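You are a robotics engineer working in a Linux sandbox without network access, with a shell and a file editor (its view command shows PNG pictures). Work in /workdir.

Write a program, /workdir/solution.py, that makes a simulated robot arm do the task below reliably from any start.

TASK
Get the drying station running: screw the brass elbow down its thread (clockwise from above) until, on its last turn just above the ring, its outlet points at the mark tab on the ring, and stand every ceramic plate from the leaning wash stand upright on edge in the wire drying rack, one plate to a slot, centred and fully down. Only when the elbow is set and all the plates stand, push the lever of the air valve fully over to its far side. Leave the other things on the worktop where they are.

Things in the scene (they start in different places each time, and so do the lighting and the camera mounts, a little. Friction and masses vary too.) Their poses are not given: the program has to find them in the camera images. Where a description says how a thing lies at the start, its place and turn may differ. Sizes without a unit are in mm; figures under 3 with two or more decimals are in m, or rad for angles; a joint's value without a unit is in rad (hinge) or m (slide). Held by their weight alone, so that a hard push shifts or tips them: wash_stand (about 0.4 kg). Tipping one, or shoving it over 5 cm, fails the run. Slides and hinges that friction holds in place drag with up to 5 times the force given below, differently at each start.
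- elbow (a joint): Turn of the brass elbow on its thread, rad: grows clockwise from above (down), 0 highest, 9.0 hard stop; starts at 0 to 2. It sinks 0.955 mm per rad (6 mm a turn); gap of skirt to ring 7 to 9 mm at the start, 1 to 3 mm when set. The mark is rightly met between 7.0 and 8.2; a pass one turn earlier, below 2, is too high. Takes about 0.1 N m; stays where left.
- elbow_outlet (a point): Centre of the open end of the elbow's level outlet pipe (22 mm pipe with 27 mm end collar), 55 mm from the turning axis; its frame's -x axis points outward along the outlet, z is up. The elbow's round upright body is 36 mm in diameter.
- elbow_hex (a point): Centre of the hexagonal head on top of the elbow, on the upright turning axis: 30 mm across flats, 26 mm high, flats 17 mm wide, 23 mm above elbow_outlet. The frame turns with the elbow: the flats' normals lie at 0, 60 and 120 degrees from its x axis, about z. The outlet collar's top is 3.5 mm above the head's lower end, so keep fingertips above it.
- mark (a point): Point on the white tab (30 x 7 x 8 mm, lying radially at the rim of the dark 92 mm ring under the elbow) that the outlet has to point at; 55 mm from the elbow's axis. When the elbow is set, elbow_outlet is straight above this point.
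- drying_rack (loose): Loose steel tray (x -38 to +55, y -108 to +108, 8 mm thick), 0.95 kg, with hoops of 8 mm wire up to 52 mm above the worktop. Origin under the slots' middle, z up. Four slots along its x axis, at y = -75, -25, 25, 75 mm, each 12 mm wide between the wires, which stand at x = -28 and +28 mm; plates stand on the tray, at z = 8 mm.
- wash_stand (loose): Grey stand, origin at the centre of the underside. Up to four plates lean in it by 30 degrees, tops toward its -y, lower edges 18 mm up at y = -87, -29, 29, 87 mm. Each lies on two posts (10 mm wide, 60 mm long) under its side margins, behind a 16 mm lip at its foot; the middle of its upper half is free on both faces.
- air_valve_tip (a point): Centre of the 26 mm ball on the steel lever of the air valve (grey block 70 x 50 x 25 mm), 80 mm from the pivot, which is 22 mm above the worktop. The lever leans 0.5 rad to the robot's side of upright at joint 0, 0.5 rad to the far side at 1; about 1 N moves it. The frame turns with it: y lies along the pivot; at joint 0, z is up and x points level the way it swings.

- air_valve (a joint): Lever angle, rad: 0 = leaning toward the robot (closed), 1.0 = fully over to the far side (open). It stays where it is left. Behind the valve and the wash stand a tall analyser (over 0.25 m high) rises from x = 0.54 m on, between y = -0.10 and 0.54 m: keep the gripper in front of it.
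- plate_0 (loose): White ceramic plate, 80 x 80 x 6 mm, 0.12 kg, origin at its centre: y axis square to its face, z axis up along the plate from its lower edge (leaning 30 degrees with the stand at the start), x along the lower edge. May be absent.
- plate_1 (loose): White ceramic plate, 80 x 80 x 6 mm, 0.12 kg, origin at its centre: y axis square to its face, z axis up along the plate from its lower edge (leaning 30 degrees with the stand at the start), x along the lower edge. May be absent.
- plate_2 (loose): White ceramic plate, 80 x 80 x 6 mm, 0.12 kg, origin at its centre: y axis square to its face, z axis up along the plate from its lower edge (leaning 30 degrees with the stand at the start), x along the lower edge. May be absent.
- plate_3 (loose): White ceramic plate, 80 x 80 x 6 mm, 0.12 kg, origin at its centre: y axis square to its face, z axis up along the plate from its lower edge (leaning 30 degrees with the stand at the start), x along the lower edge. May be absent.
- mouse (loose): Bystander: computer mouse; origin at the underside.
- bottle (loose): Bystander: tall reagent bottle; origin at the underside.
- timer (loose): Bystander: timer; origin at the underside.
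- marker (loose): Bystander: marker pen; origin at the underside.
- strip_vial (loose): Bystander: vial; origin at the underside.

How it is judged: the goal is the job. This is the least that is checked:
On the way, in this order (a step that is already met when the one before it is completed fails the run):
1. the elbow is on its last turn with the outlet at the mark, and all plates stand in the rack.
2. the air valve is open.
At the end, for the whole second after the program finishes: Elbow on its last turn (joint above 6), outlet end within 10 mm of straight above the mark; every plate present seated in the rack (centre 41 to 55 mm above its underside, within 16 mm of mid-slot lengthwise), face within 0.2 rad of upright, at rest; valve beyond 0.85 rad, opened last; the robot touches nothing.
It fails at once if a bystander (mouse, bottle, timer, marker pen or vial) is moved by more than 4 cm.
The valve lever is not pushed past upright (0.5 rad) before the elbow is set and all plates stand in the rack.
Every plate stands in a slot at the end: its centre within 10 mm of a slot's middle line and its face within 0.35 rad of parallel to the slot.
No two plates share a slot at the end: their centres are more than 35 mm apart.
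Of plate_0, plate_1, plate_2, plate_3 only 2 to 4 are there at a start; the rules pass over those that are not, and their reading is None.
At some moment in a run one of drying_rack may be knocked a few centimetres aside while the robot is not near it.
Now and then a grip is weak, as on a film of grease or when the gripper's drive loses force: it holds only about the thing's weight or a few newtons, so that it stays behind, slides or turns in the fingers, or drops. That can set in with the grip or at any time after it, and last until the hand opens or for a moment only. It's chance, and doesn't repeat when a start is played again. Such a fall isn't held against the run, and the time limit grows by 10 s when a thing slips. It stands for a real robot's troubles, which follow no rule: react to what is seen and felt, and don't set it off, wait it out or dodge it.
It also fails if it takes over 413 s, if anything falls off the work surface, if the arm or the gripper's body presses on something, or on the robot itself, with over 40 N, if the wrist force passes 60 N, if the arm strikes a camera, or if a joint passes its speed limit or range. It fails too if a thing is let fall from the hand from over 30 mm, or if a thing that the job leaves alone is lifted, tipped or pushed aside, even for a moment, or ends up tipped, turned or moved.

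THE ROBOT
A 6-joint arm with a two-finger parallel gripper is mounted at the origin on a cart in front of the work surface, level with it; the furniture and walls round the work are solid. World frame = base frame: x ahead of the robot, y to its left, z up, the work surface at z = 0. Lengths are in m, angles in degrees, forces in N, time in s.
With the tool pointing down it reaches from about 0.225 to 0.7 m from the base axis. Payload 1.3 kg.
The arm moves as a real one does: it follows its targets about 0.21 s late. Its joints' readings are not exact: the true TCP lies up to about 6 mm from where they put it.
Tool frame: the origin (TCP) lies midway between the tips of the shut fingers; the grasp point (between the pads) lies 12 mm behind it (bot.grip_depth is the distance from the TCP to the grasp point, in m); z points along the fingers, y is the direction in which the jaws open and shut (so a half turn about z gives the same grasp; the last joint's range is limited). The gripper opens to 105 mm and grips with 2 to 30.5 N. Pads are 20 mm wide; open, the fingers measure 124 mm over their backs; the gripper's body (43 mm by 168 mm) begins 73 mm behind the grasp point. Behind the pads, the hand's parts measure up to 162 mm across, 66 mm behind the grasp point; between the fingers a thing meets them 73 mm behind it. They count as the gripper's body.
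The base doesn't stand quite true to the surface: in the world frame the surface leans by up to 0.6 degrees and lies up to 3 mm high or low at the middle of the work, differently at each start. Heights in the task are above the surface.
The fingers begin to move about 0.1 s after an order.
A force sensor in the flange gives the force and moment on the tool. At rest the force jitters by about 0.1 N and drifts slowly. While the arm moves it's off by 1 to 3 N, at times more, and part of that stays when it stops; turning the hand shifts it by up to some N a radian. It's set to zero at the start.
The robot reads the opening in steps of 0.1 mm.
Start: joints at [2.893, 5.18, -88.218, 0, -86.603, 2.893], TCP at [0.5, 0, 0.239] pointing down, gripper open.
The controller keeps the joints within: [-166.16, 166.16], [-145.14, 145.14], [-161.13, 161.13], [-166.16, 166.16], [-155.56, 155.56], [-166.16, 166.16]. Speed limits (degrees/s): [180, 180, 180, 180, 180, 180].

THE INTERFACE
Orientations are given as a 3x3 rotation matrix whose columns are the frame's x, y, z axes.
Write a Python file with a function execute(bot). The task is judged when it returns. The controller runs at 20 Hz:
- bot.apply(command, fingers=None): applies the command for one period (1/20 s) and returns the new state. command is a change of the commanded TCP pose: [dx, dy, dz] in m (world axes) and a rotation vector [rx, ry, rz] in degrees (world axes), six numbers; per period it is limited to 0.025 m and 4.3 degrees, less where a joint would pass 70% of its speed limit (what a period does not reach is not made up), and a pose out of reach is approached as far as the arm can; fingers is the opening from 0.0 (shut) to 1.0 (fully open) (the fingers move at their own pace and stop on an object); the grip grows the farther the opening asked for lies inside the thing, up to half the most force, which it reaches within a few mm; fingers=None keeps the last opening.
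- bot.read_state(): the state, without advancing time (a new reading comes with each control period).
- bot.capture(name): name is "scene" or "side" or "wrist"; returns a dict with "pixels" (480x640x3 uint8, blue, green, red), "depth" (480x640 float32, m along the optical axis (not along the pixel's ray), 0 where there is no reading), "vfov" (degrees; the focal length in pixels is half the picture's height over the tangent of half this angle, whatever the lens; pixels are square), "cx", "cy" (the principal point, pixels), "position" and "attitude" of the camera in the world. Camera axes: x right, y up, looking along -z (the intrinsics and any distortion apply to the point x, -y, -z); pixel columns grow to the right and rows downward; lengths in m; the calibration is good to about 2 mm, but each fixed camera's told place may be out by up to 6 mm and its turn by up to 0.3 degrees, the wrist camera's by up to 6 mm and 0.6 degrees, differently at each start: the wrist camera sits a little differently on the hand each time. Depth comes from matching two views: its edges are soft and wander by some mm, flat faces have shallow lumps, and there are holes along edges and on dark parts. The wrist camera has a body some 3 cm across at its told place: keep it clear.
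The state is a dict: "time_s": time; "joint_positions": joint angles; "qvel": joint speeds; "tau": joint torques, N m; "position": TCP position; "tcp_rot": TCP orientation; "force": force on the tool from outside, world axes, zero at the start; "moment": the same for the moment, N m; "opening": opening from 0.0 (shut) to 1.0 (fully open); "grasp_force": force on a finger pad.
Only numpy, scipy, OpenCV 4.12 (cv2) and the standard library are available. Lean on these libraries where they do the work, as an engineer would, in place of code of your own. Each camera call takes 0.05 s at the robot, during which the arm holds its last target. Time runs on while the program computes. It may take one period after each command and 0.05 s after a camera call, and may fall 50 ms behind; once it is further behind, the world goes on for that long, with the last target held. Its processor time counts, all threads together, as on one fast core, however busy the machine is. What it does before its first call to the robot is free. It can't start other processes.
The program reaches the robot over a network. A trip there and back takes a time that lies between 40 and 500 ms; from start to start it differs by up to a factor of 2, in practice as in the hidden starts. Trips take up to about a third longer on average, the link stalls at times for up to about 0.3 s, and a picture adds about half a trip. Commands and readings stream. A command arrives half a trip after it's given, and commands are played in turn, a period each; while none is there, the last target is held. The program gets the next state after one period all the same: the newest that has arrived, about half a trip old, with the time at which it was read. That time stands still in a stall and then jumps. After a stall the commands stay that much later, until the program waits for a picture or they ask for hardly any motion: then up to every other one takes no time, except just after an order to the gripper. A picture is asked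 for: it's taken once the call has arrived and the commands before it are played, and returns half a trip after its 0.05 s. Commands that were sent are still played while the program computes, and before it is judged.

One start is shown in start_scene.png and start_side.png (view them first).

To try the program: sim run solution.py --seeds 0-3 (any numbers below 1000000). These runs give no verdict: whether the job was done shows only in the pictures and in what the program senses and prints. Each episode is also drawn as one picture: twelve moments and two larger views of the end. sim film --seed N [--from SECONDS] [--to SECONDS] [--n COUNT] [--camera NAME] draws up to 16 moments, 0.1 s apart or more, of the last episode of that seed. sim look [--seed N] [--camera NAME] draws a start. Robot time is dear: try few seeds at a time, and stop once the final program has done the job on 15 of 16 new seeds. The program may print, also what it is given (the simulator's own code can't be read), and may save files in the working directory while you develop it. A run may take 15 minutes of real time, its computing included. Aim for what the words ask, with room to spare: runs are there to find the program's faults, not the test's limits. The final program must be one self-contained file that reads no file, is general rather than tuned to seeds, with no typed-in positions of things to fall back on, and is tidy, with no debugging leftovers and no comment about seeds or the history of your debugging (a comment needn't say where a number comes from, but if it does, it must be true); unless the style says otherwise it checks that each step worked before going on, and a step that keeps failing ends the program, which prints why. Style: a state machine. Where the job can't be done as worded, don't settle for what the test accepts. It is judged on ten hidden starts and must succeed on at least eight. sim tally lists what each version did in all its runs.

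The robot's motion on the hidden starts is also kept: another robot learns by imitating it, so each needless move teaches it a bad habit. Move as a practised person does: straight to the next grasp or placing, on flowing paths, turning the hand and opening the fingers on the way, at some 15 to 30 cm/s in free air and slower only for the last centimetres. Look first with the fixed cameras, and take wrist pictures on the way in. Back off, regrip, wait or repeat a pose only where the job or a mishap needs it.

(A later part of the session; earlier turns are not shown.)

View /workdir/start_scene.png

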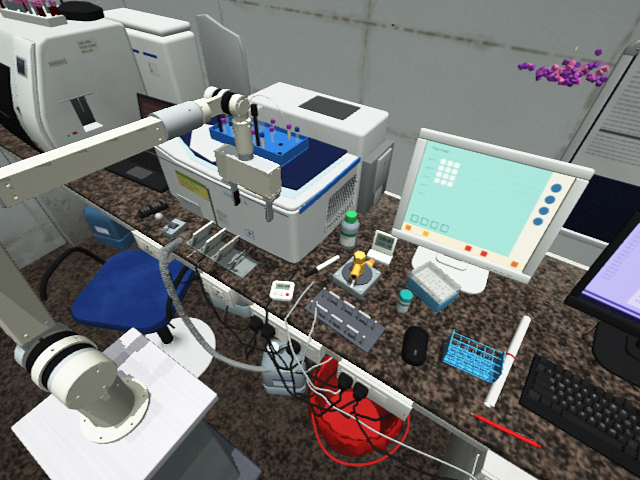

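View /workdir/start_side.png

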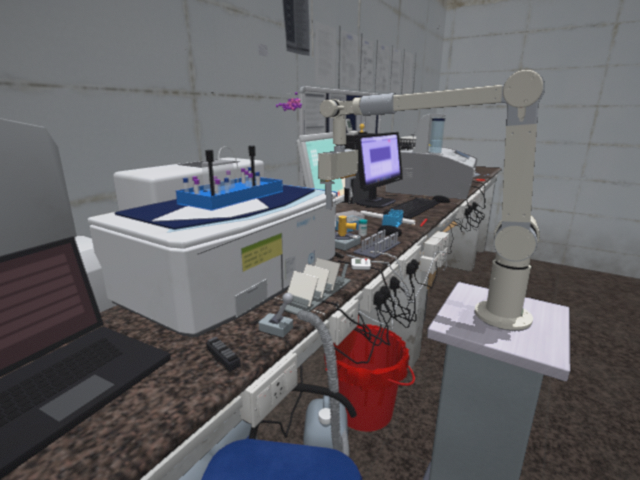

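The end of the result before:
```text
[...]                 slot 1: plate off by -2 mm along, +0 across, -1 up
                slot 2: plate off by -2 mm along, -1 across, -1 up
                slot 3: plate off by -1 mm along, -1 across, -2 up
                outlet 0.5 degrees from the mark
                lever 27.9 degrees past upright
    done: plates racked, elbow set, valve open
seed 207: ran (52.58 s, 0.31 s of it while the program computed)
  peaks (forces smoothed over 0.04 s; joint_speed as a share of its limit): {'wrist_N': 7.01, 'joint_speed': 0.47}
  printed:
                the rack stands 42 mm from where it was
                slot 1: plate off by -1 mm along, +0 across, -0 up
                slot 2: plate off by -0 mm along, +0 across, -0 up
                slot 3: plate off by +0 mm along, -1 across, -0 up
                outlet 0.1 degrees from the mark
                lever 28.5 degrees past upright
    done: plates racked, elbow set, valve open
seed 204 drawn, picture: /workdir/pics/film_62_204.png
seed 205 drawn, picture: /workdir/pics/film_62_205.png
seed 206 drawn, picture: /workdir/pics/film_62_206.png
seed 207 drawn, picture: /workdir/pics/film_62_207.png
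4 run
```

```bash
cd /workdir && sim run solution.py --seeds 208-211 > f3.log; grep -v "^ *[0-9.]* s  " f3.log | cut -c1-200
```

```text
seed 208: ran (64.54 s, 0.4 s of it while the program computed)
  peaks (forces smoothed over 0.04 s; joint_speed as a share of its limit): {'wrist_N': 7.74, 'joint_speed': 0.44}
  printed:
                slot 0: plate off by -1 mm along, -1 across, -1 up
                slot 1: plate off by -0 mm along, -0 across, -1 up
                slot 2: plate off by -2 mm along, -2 across, -1 up
                slot 3: plate off by -1 mm along, -3 across, -1 up
                outlet 1.8 degrees from the mark
                lever 27.9 degrees past upright
    done: plates racked, elbow set, valve open
seed 209: ran (64.53 s, 0.06 s of it while the program computed)
  peaks (forces smoothed over 0.04 s; joint_speed as a share of its limit): {'wrist_N': 10.19, 'joint_speed': 0.47}
  printed:
                slot 0: plate off by -1 mm along, +0 across, +0 up
                slot 1: plate off by -1 mm along, +0 across, -0 up
                slot 2: plate off by -2 mm along, -0 across, -1 up
                slot 3: plate off by -1 mm along, -1 across, -2 up
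                outlet 0.1 degrees from the mark
                lever 28.4 degrees past upright
    done: plates racked, elbow set, valve open
seed 210: ran (40.03 s, 0.2 s of it while the program computed)
  peaks (forces smoothed over 0.04 s; joint_speed as a share of its limit): {'wrist_N': 10.92, 'joint_speed': 0.51}
  printed:
                slot 2: plate off by -1 mm along, +1 across, +0 up
                slot 3: plate off by -2 mm along, +1 across, -1 up
                outlet 1.8 degrees from the mark
                lever 27.7 degrees past upright
    done: plates racked, elbow set, valve open
seed 211: ran (45.18 s, 0.12 s of it while the program computed)
  peaks (forces smoothed over 0.04 s; joint_speed as a share of its limit): {'wrist_N': 12.25, 'joint_speed': 0.46}
  printed:
                slot 2: plate off by -1 mm along, -0 across, -1 up
                slot 3: plate off by -2 mm along, -2 across, -1 up
                outlet 0.3 degrees from the mark
                lever 28.4 degrees past upright
    done: plates racked, elbow set, valve open
seed 208 drawn, picture: /workdir/pics/film_66_208.png
seed 209 drawn, picture: /workdir/pics/film_66_209.png
seed 210 drawn, picture: /workdir/pics/film_66_210.png
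seed 211 drawn, picture: /workdir/pics/film_66_211.png
4 run
```

```bash
cd /workdir && sim run solution.py --seeds 212-215 > f4.log; grep -v "^ *[0-9.]* s  " f4.log | cut -c1-200
```

```text
seed 212: ran (45.28 s, 0.31 s of it while the program computed)
  peaks (forces smoothed over 0.04 s; joint_speed as a share of its limit): {'wrist_N': 13.63, 'joint_speed': 0.47}
  printed:
                slot 2: plate off by -2 mm along, +1 across, -0 up
                slot 3: plate off by -3 mm along, +0 across, -1 up
                outlet 0.3 degrees from the mark
                setback: cannot see the lever
                lever 26.9 degrees past upright
    done: plates racked, elbow set, valve open
seed 213: ran (47.29 s, 0.14 s of it while the program computed)
  peaks (forces smoothed over 0.04 s; joint_speed as a share of its limit): {'wrist_N': 12.23, 'joint_speed': 0.52}
  printed:
                setback: the plate stayed behind
                slot 2: plate off by -0 mm along, -0 across, +0 up
                slot 3: plate off by -2 mm along, -1 across, -0 up
                outlet 0.7 degrees from the mark
                lever 27.7 degrees past upright
    done: plates racked, elbow set, valve open
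seed 214: ran (64.3 s, 0.16 s of it while the program computed)
  peaks (forces smoothed over 0.04 s; joint_speed as a share of its limit): {'wrist_N': 14.11, 'joint_speed': 0.52}
  printed:
                the rack stands 26 mm from where it was
                slot 0: plate off by -3 mm along, +10 across, -1 up
                slot 1: plate off by -2 mm along, +9 across, -2 up
                slot 2: plate off by -2 mm along, -2 across, -1 up
                slot 3: plate off by -3 mm along, -3 across, -2 up
                outlet 2.8 degrees from the mark
                lever 27.7 degrees past upright
    done: plates racked, elbow set, valve open
seed 215: ran (58.67 s, 0.32 s of it while the program computed)
  peaks (forces smoothed over 0.04 s; joint_speed as a share of its limit): {'wrist_N': 11.27, 'joint_speed': 0.52}
  printed:
                the rack stands 17 mm from where it was
                slot 0: plate off by -0 mm along, -0 across, -0 up
                slot 1: plate off by +0 mm along, +0 across, -1 up
                slot 2: plate off by -1 mm along, -1 across, -1 up
                slot 3: plate off by -2 mm along, -1 across, -2 up
                outlet 1.2 degrees from the mark
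                lever 29.2 degrees past upright
    done: plates racked, elbow set, valve open
seed 212 drawn, picture: /workdir/pics/film_70_212.png
seed 213 drawn, picture: /workdir/pics/film_70_213.png
seed 214 drawn, picture: /workdir/pics/film_70_214.png
seed 215 drawn, picture: /workdir/pics/film_70_215.png
4 run
```

```bash
cd /workdir && sim run solution.py --seeds 216-219 > f5.log; grep -v "^ *[0-9.]* s  " f5.log | cut -c1-200; sed -n '/seed 212: ran/,/seed 214: ran/p' f4.log
```

View /workdir/pics/film_70_212.png

```text
seed 216: ran (64.29 s, 0.35 s of it while the program computed)
  peaks (forces smoothed over 0.04 s; joint_speed as a share of its limit): {'wrist_N': 7.58, 'joint_speed': 0.45}
  printed:
                the rack stands 15 mm from where it was
                slot 0: plate off by -3 mm along, +9 across, -0 up
                slot 1: plate off by -3 mm along, +8 across, -0 up
                slot 2: plate off by -1 mm along, +3 across, -0 up
                slot 3: plate off by -0 mm along, -0 across, -1 up
                outlet 0.3 degrees from the mark
                lever 28.4 degrees past upright
    done: plates racked, elbow set, valve open
seed 217: ran (63.51 s, 0.2 s of it while the program computed)
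  peaks (forces smoothed over 0.04 s; joint_speed as a share of its limit): {'wrist_N': 8.95, 'joint_speed': 0.48}
  printed:
                the rack stands 16 mm from where it was
                the rack stands 28 mm from where it was
                setback: cannot see the slot clearly
                setback: cannot see the slot clearly
                slot 0: plate off by -3 mm along, +11 across, -1 up
                slot 1: plate off by -2 mm along, +10 across, -2 up
                slot 2: plate off by -3 mm along, +7 across, -2 up
                slot 3: plate off by -1 mm along, -1 across, -3 up
                outlet 0.5 degrees from the mark
                lever 28.9 degrees past upright
    done: plates racked, elbow set, valve open
seed 218: ran (62.68 s, 0.32 s of it while the program computed)
  peaks (forces smoothed over 0.04 s; joint_speed as a share of its limit): {'wrist_N': 10.44, 'joint_speed': 0.5}
  printed:
                the rack stands 15 mm from where it was
                the rack stands 14 mm from where it was
                slot 0: plate off by -1 mm along, +10 across, -1 up
                slot 1: plate off by +1 mm along, +9 across, -1 up
                slot 2: plate off by -1 mm along, +7 across, -2 up
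                slot 3: plate off by -0 mm along, -1 across, -3 up
                outlet 1.4 degrees from the mark
                lever 28.5 degrees past upright
    done: plates racked, elbow set, valve open
seed 219: ran (55.18 s, 0.38 s of it while the program computed)
  peaks (forces smoothed over 0.04 s; joint_speed as a share of its limit): {'wrist_N': 10.04, 'joint_speed': 0.53}
  printed:
                setback: the grip is weak
                setback: the grip is weak
                slot 1: plate off by -1 mm along, +0 across, -0 up
                slot 2: plate off by -2 mm along, -1 across, -0 up
                slot 3: plate off by -1 mm along, -2 across, -0 up
                outlet 0.8 degrees from the mark
                lever 28.5 degrees past upright
    done: plates racked, elbow set, valve open
seed 216 drawn, picture: /workdir/pics/film_74_216.png
seed 217 drawn, picture: /workdir/pics/film_74_217.png
seed 218 drawn, picture: /workdir/pics/film_74_218.png
seed 219 drawn, picture: /workdir/pics/film_74_219.png
4 run
seed 212: ran (45.28 s, 0.31 s of it while the program computed)
  peaks (forces smoothed over 0.04 s; joint_speed as a share of its limit): {'wrist_N': 13.63, 'joint_speed': 0.47}
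  printed:
       0.0 s  survey
       0.0 s  approach_plate
       2.7 s  reach_plate
       3.7 s  grip_plate
       4.3 s  draw_plate
       6.4 s  aim_plate
       6.8 s  seat_plate
       9.1 s  approach_plate
      12.1 s  reach_plate
      13.2 s  grip_plate
      13.9 s  draw_plate
      16.1 s  aim_plate
      16.8 s  seat_plate
      19.1 s  check_rack
                slot 2: plate off by -2 mm along, +1 across, -0 up
                slot 3: plate off by -3 mm along, +0 across, -1 up
      20.3 s  approach_hex
      21.8 s  grip_hex
      23.4 s  turn_elbow
      26.9 s  grip_hex
      30.9 s  turn_elbow
      34.2 s  check_elbow
                outlet 0.3 degrees from the mark
      35.3 s  approach_valve
      39.1 s  push_lever
      41.3 s  check_valve
                setback: cannot see the lever
      42.5 s  check_valve
                lever 26.9 degrees past upright
    done: plates racked, elbow set, valve open
seed 213: ran (47.29 s, 0.14 s of it while the program computed)
  peaks (forces smoothed over 0.04 s; joint_speed as a share of its limit): {'wrist_N': 12.23, 'joint_speed': 0.52}
  printed:
       0.0 s  survey
       0.0 s  approach_plate
       2.4 s  reach_plate
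       3.4 s  grip_plate
       4.0 s  draw_plate
       6.2 s  aim_plate
       6.5 s  seat_plate
       8.7 s  approach_plate
      11.6 s  reach_plate
      12.7 s  grip_plate
      13.2 s  draw_plate
                setback: the plate stayed behind
      14.1 s  approach_plate
      15.3 s  reach_plate
      16.3 s  grip_plate
      16.9 s  draw_plate
      19.1 s  aim_plate
      19.5 s  seat_plate
      21.6 s  check_rack
                slot 2: plate off by -0 mm along, -0 across, +0 up
                slot 3: plate off by -2 mm along, -1 across, -0 up
      22.8 s  approach_hex
      24.2 s  grip_hex
      25.6 s  turn_elbow
      28.9 s  grip_hex
      33.6 s  turn_elbow
      37.5 s  check_elbow
                outlet 0.7 degrees from the mark
      38.6 s  approach_valve
      42.6 s  push_lever
      44.8 s  check_valve
                lever 27.7 degrees past upright
    done: plates racked, elbow set, valve open
seed 214: ran (64.3 s, 0.16 s of it while the program computed)
```

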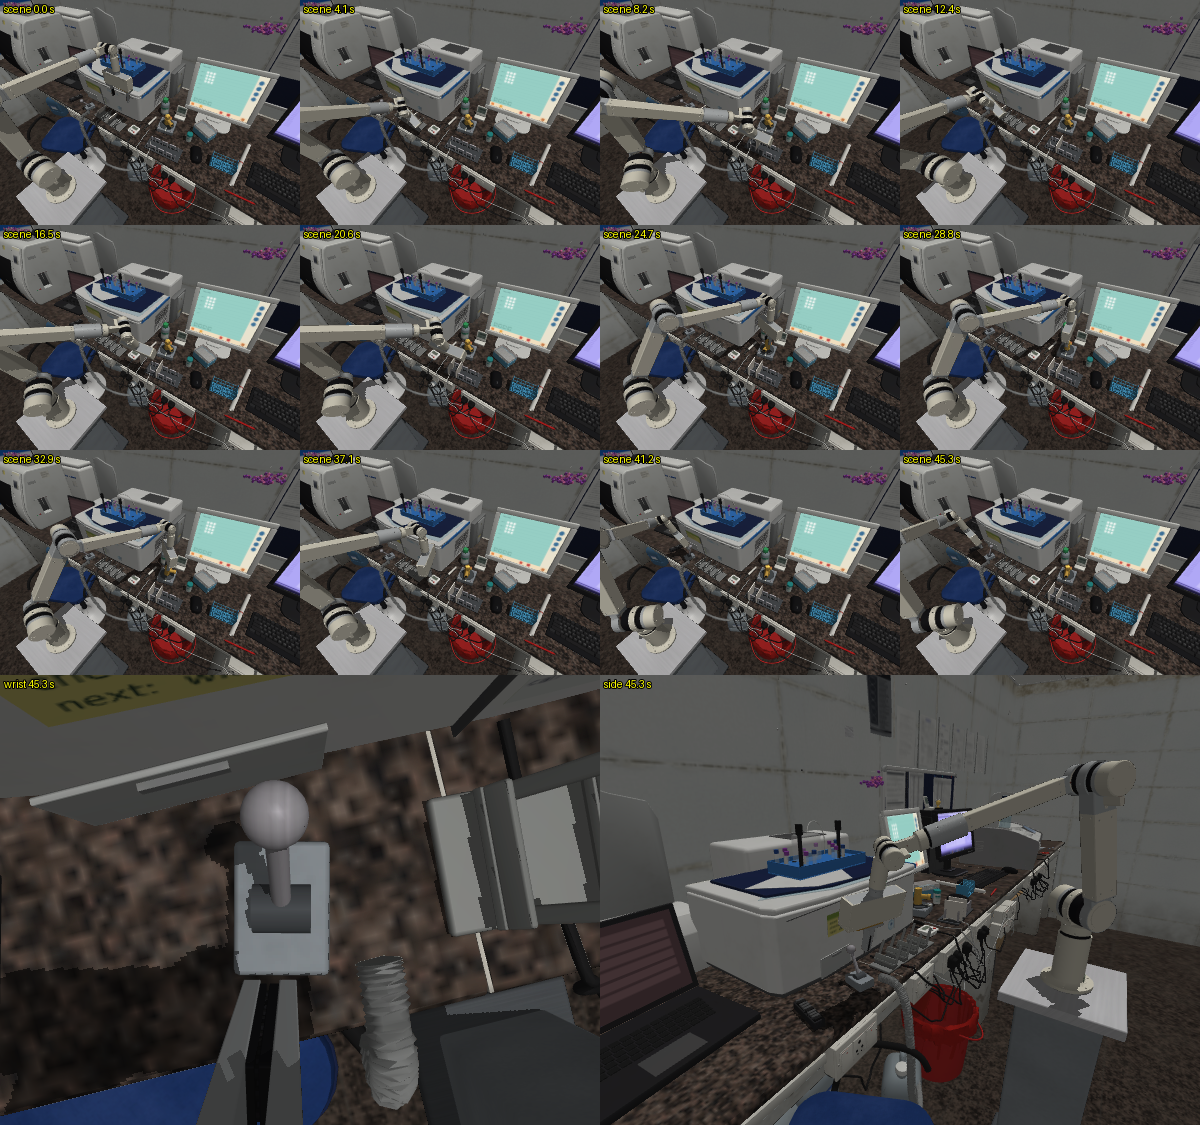

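```bash
cd /workdir && sed -n '/seed 217: ran/,/check_rack/p' f5.log | tail -24; sed -n '/seed 219: ran/,/check_rack/p' f5.log; python3 - <<'P'
import cv2,glob,numpy as np
t=[];u=[]
for s in range(204,220):
    im=cv2.imread(sorted(glob.glob(f'pics/film_*_{s}.png'))[-1])
    c=cv2.resize(im[870:1030,810:1010],None,fx=2,fy=2,interpolation=cv2.INTER_CUBIC); c=cv2.convertScaleAbs(c,alpha=1.4)
    cv2.putText(c,str(s),(4,20),0,.7,(0,255,255),2); t.append(c)
cv2.imwrite('a.png',np.vstack([np.hstack(t[i:i+4]) for i in range(0,16,4)]))
P
```

View /workdir/a.png

```text
      13.6 s  grip_plate
      14.1 s  draw_plate
      16.9 s  aim_plate
      17.2 s  seat_plate
      19.2 s  approach_plate
      22.6 s  reach_plate
      23.7 s  grip_plate
      24.2 s  draw_plate
      27.0 s  aim_plate
      27.3 s  seat_plate
      29.6 s  approach_plate
      33.2 s  reach_plate
      34.3 s  grip_plate
      34.8 s  draw_plate
      37.6 s  aim_plate
                the rack stands 28 mm from where it was
                setback: cannot see the slot clearly
      37.9 s  carry_plate
      38.4 s  aim_plate
                setback: cannot see the slot clearly
      38.7 s  carry_plate
      39.0 s  aim_plate
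      39.3 s  seat_plate
      41.5 s  check_rack
seed 219: ran (55.18 s, 0.38 s of it while the program computed)
  peaks (forces smoothed over 0.04 s; joint_speed as a share of its limit): {'wrist_N': 10.04, 'joint_speed': 0.53}
  printed:
       0.0 s  survey
       0.0 s  approach_plate
       2.3 s  reach_plate
       3.4 s  grip_plate
       3.9 s  draw_plate
       6.3 s  aim_plate
       6.8 s  seat_plate
       9.0 s  approach_plate
      12.0 s  reach_plate
      13.1 s  grip_plate
      13.6 s  draw_plate
                setback: the grip is weak
      14.5 s  regrip_plate
      14.8 s  grip_plate
      15.3 s  draw_plate
                setback: the grip is weak
      16.2 s  regrip_plate
      16.5 s  grip_plate
      17.0 s  draw_plate
      19.4 s  aim_plate
      19.7 s  seat_plate
      21.9 s  approach_plate
      25.2 s  reach_plate
      26.2 s  grip_plate
      26.8 s  draw_plate
      29.2 s  aim_plate
      29.5 s  seat_plate
      31.7 s  check_rack
```

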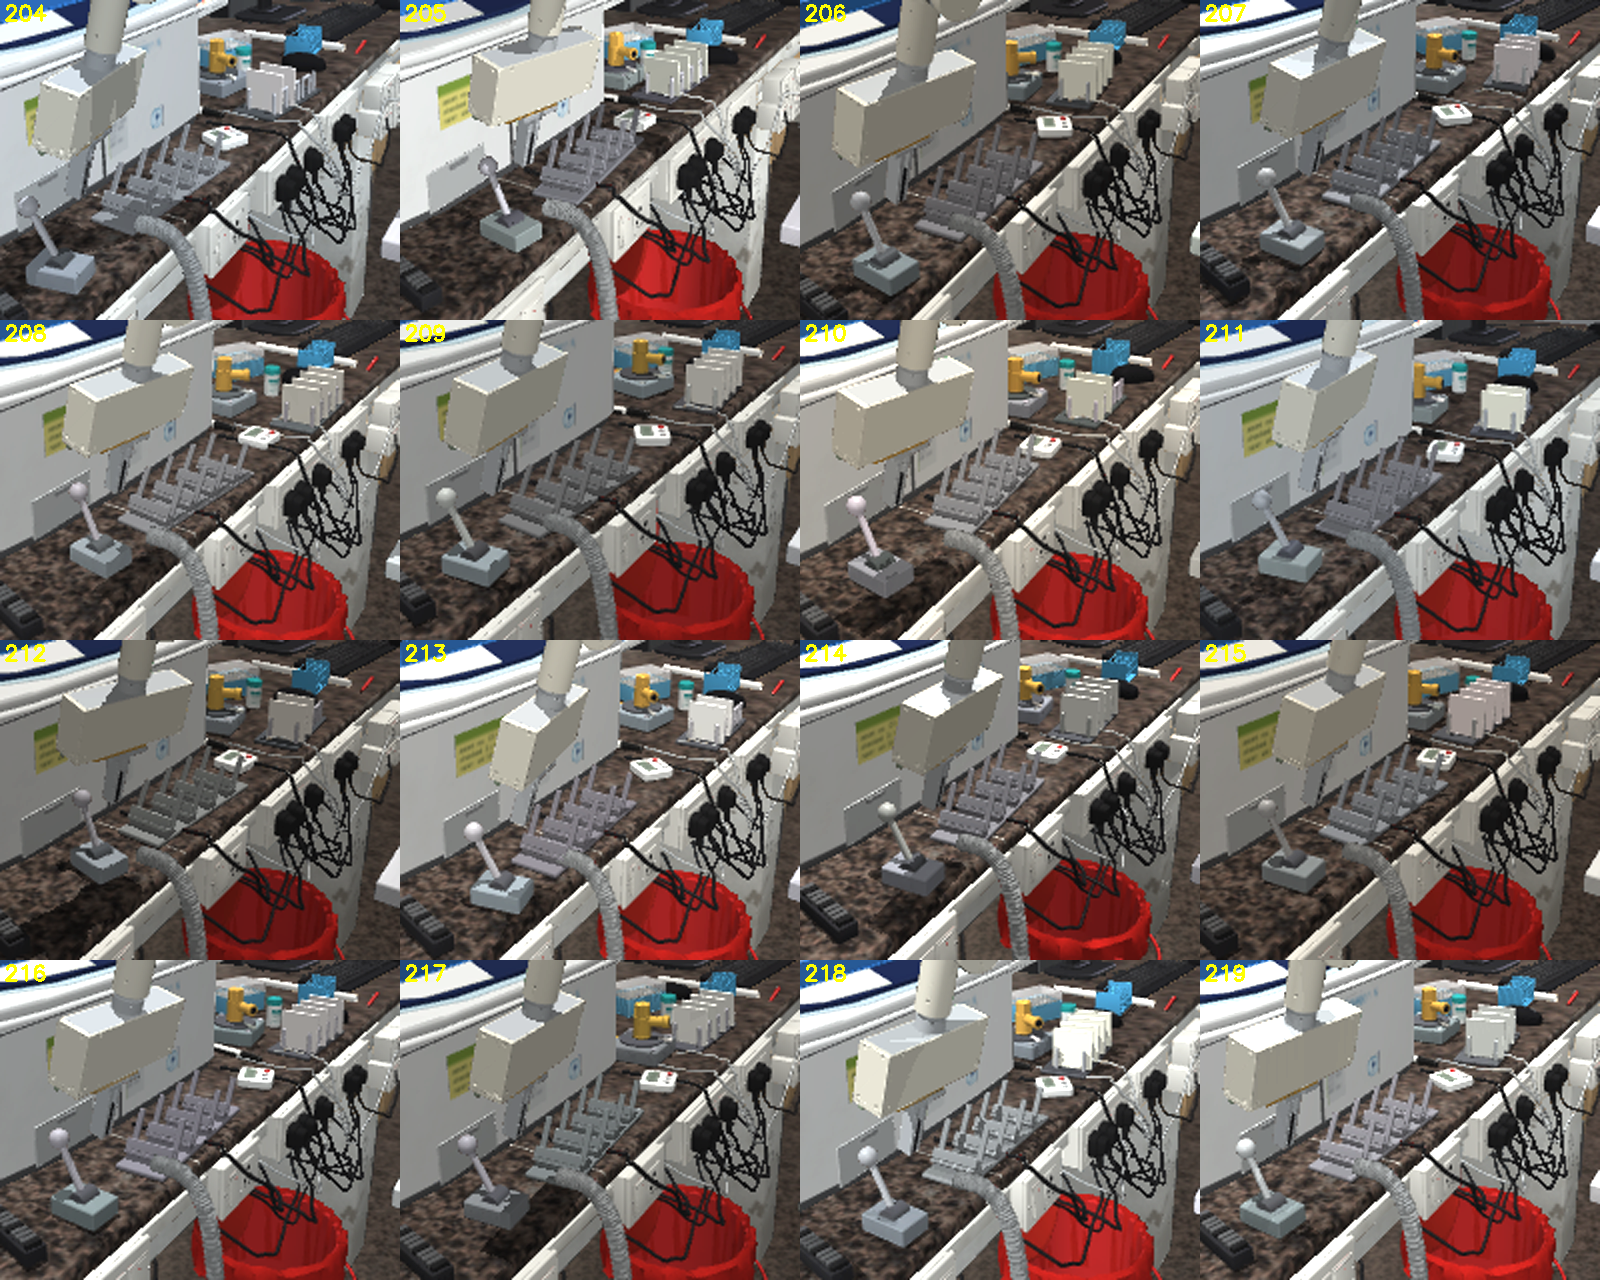

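```bash
cd /workdir && python3 - <<'P'
import cv2,glob,numpy as np
t=[]
for s in range(204,220):
    im=cv2.imread(sorted(glob.glob(f'pics/film_*_{s}.png'))[-1])
    a=im[0:225,0:300]; b=im[450:675,900:1200]
    g=lambda x:cv2.cvtColor(x,cv2.COLOR_BGR2GRAY)
    c=np.dstack([g(b),g(b),g(a)])[85:185,85:225]
    c=cv2.convertScaleAbs(cv2.resize(c,None,fx=3,fy=3,interpolation=cv2.INTER_CUBIC),alpha=1.4)
    cv2.putText(c,str(s),(4,20),0,.7,(0,255,255),2); t.append(c)
cv2.imwrite('a.png',np.vstack([np.hstack(t[i:i+4]) for i in range(0,16,4)]))
P
sim tally | tail -12; md5sum solution.py; wc -l solution.py; grep -n "#" solution.py | cut -c1-130
```

View /workdir/a.png

```text
version 5, dev.py: 6 runs, on seeds 2-7; peak wrist force 32 N, highest fall 7 mm, largest shift of a thing to be left alone 10 mm
version 6, dev.py: 6 runs, on seeds 7-12; peak wrist force 14 N, highest fall 0 mm, largest shift of a thing to be left alone 10 mm
version 7, drop.py: 4 runs, on seeds 1-2,4-5; peak wrist force 5 N, highest fall 763 mm, largest shift of a thing to be left alone 3 mm
version 8, drop.py: 1 runs, on seeds 5; peak wrist force 6 N, highest fall 61 mm, largest shift of a thing to be left alone 3 mm
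version 9, drop.py: 2 runs, on seeds 1,5; peak wrist force 60 N, highest fall 71 mm, largest shift of a thing to be left alone 51 mm
version 10, dev.py: 8 runs, on seeds 12-19; peak wrist force 14 N, highest fall 0 mm, largest shift of a thing to be left alone 11 mm
version 11, drop.py: 2 runs, on seeds 16,18; peak wrist force 3 N, highest fall 0 mm, largest shift of a thing to be left alone 3 mm
version 12, drop.py: 1 runs, on seeds 19; peak wrist force 14 N, highest fall 0 mm, largest shift of a thing to be left alone 2 mm
version 13, drop.py: 2 runs, on seeds 13,15; peak wrist force 14 N, highest fall 776 mm, largest shift of a thing to be left alone 1 mm
version 14, drop.py: 1 runs, on seeds 13; peak wrist force 18 N, highest fall 44 mm, largest shift of a thing to be left alone 2 mm
version 15, solution.py: 4 runs, on seeds 200-203; peak wrist force 11 N, highest fall 0 mm, largest shift of a thing to be left alone 2 mm
version 16, solution.py as it stands: 16 runs, on seeds 204-219; peak wrist force 14 N, highest fall 0 mm, largest shift of a thing to be left alone 4 mm
db2995adc6f71d8c07a6ee85d429d266  solution.py
1132 solution.py
19:# The robot.
24:PAD_DEPTH = (0.0005, 0.0023)       # the pad's black block, outward from the jaw's gap
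25:PAD_LENGTH = (-0.0457, -0.0014)    # the same along the tool's z
26:EDGE_BLUR = 0.002                  # how much of an edge the depth picture rounds off
28:# The things.
95:# ---------------------------------------------------------------------- seeing
97:Plate = namedtuple("Plate", "top yaw roll")            # top: middle of the upper edge
99:Elbow = namedtuple("Elbow", "top outlet")              # top of the head; the outlet's bearing
100:Valve = namedtuple("Valve", "pivot yaw angle")         # angle from upright, + is open
368:    # Along each row of wires, a slot begins and ends where the camera's view drops into it.
505:# ---------------------------------------------------------------------- moving
507:FAST, BRISK, SLOW, CREEP = 0.26, 0.16, 0.07, 0.025     # m/s
508:TURN_RATE = 78.0                                       # degrees/s
509:FIRM_GRIP = 9.0                                        # N
512:# angles: (yaw, roll, lean); gap: the opening to take on the way there, None to keep it.
612:# ---------------------------------------------------------------------- the job
614:LEAN = 28.0                                  # keeps the wrist camera off the analyser
615:PLATE_GRIP = np.array([0.008, 0.0, -0.036])  # TCP from the middle of a plate's upper edge
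617:POST_CLEARANCE = 0.002                       # so that closing lifts a plate off its posts
620:SIDE_GRIP_OFFSET = 0.026                     # from a fallen plate's centre toward one end
621:LIGHT_SQUEEZE = 0.0002                       # gives a grip of about 3 N
622:SWING_LEAN = 6.0                             # leaves a hanging plate's face in the camera's view
626:HEX_PLAY = 0.7                               # turn lost between the pads and the flats
628:ARM_OFFSET = 0.0252                          # the hand's sideways offset from the base axis
634:# How the hand sits on an upright plate: TCP from the middle of the upper edge, the hand's
635:# yaw and lean, the width between the pads, and the opening that frees the plate.
669:        self.route = []             # the way out of the last place, run as part of the next move
671:        self.waiting = []           # plates in the wash stand
672:        self.filled = []            # slots with a plate
728:    # ----- plates
759:                  if not view.seen_through(plate.top[None])[0] < 0.1     # behind a finger or out of view
891:        if len(self.filled) < len(SLOTS):       # only an open slot pins the rack down
913:    # ----- a fallen plate
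1002:    # ----- elbow
1086:    # ----- valve
```

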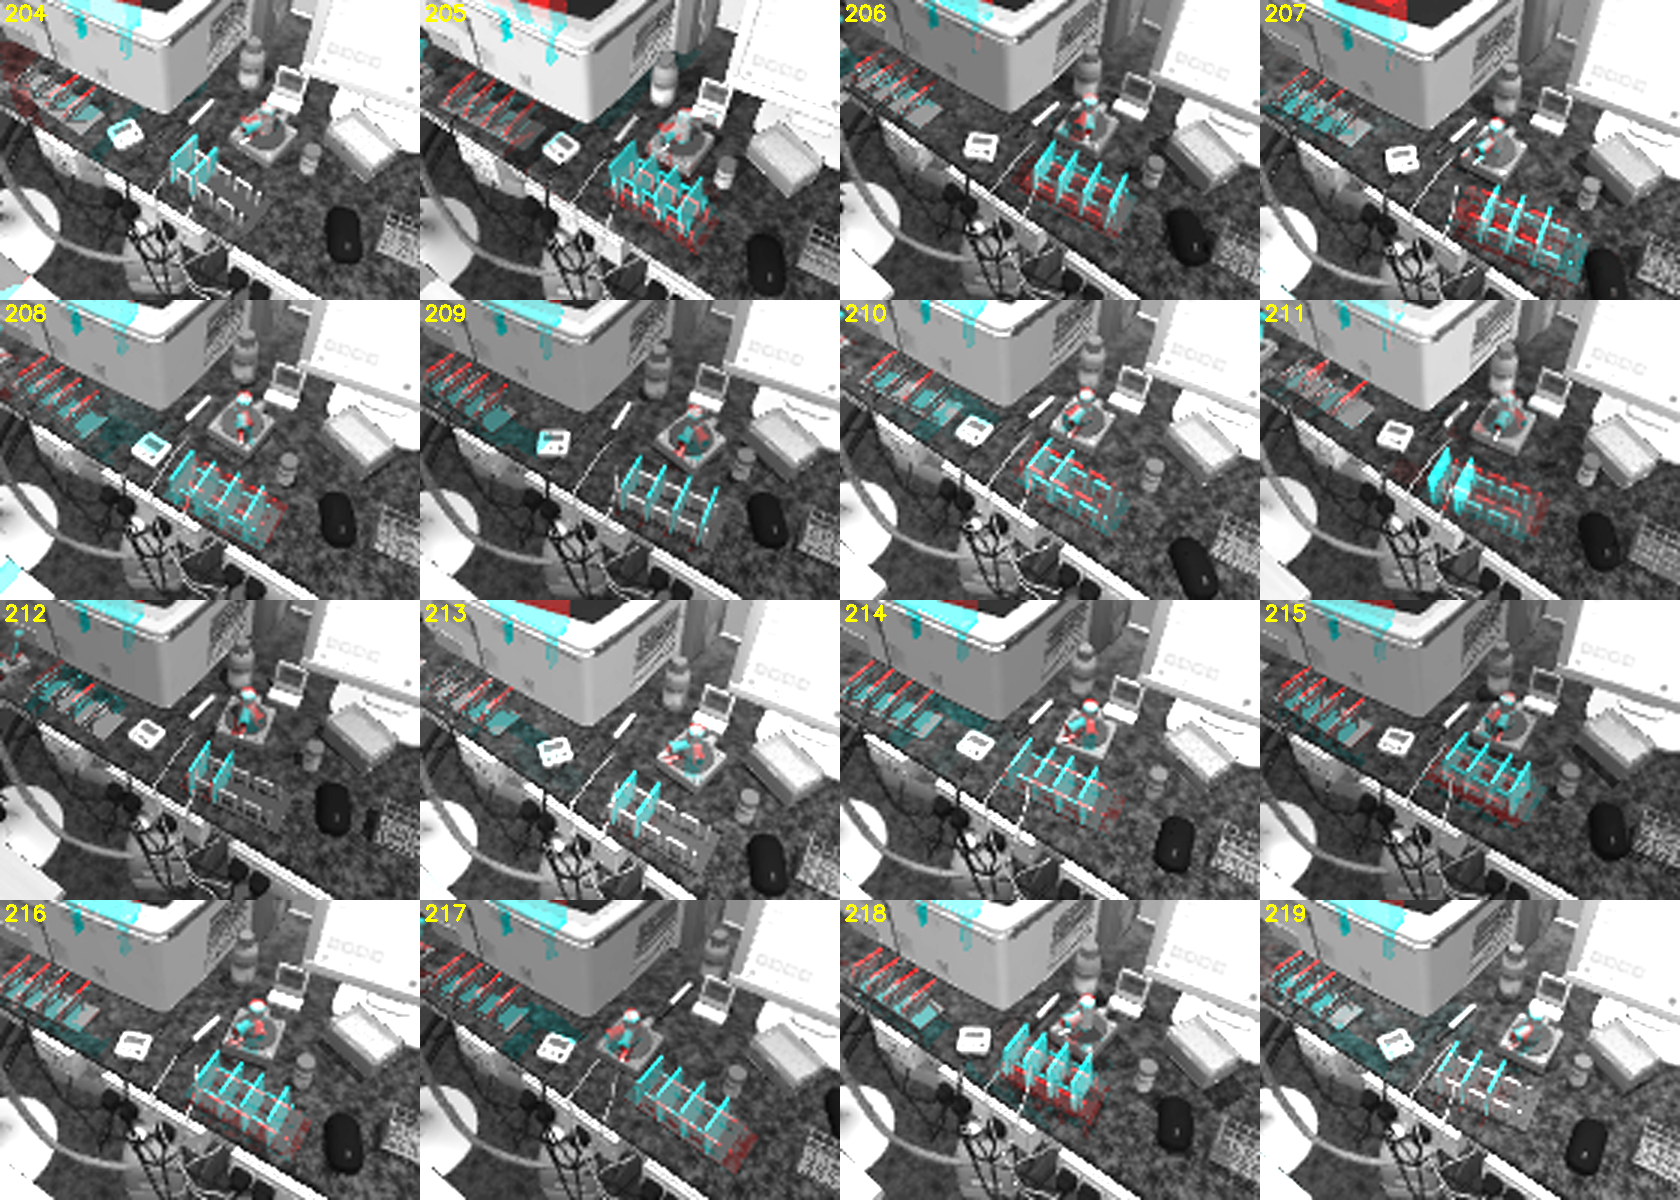

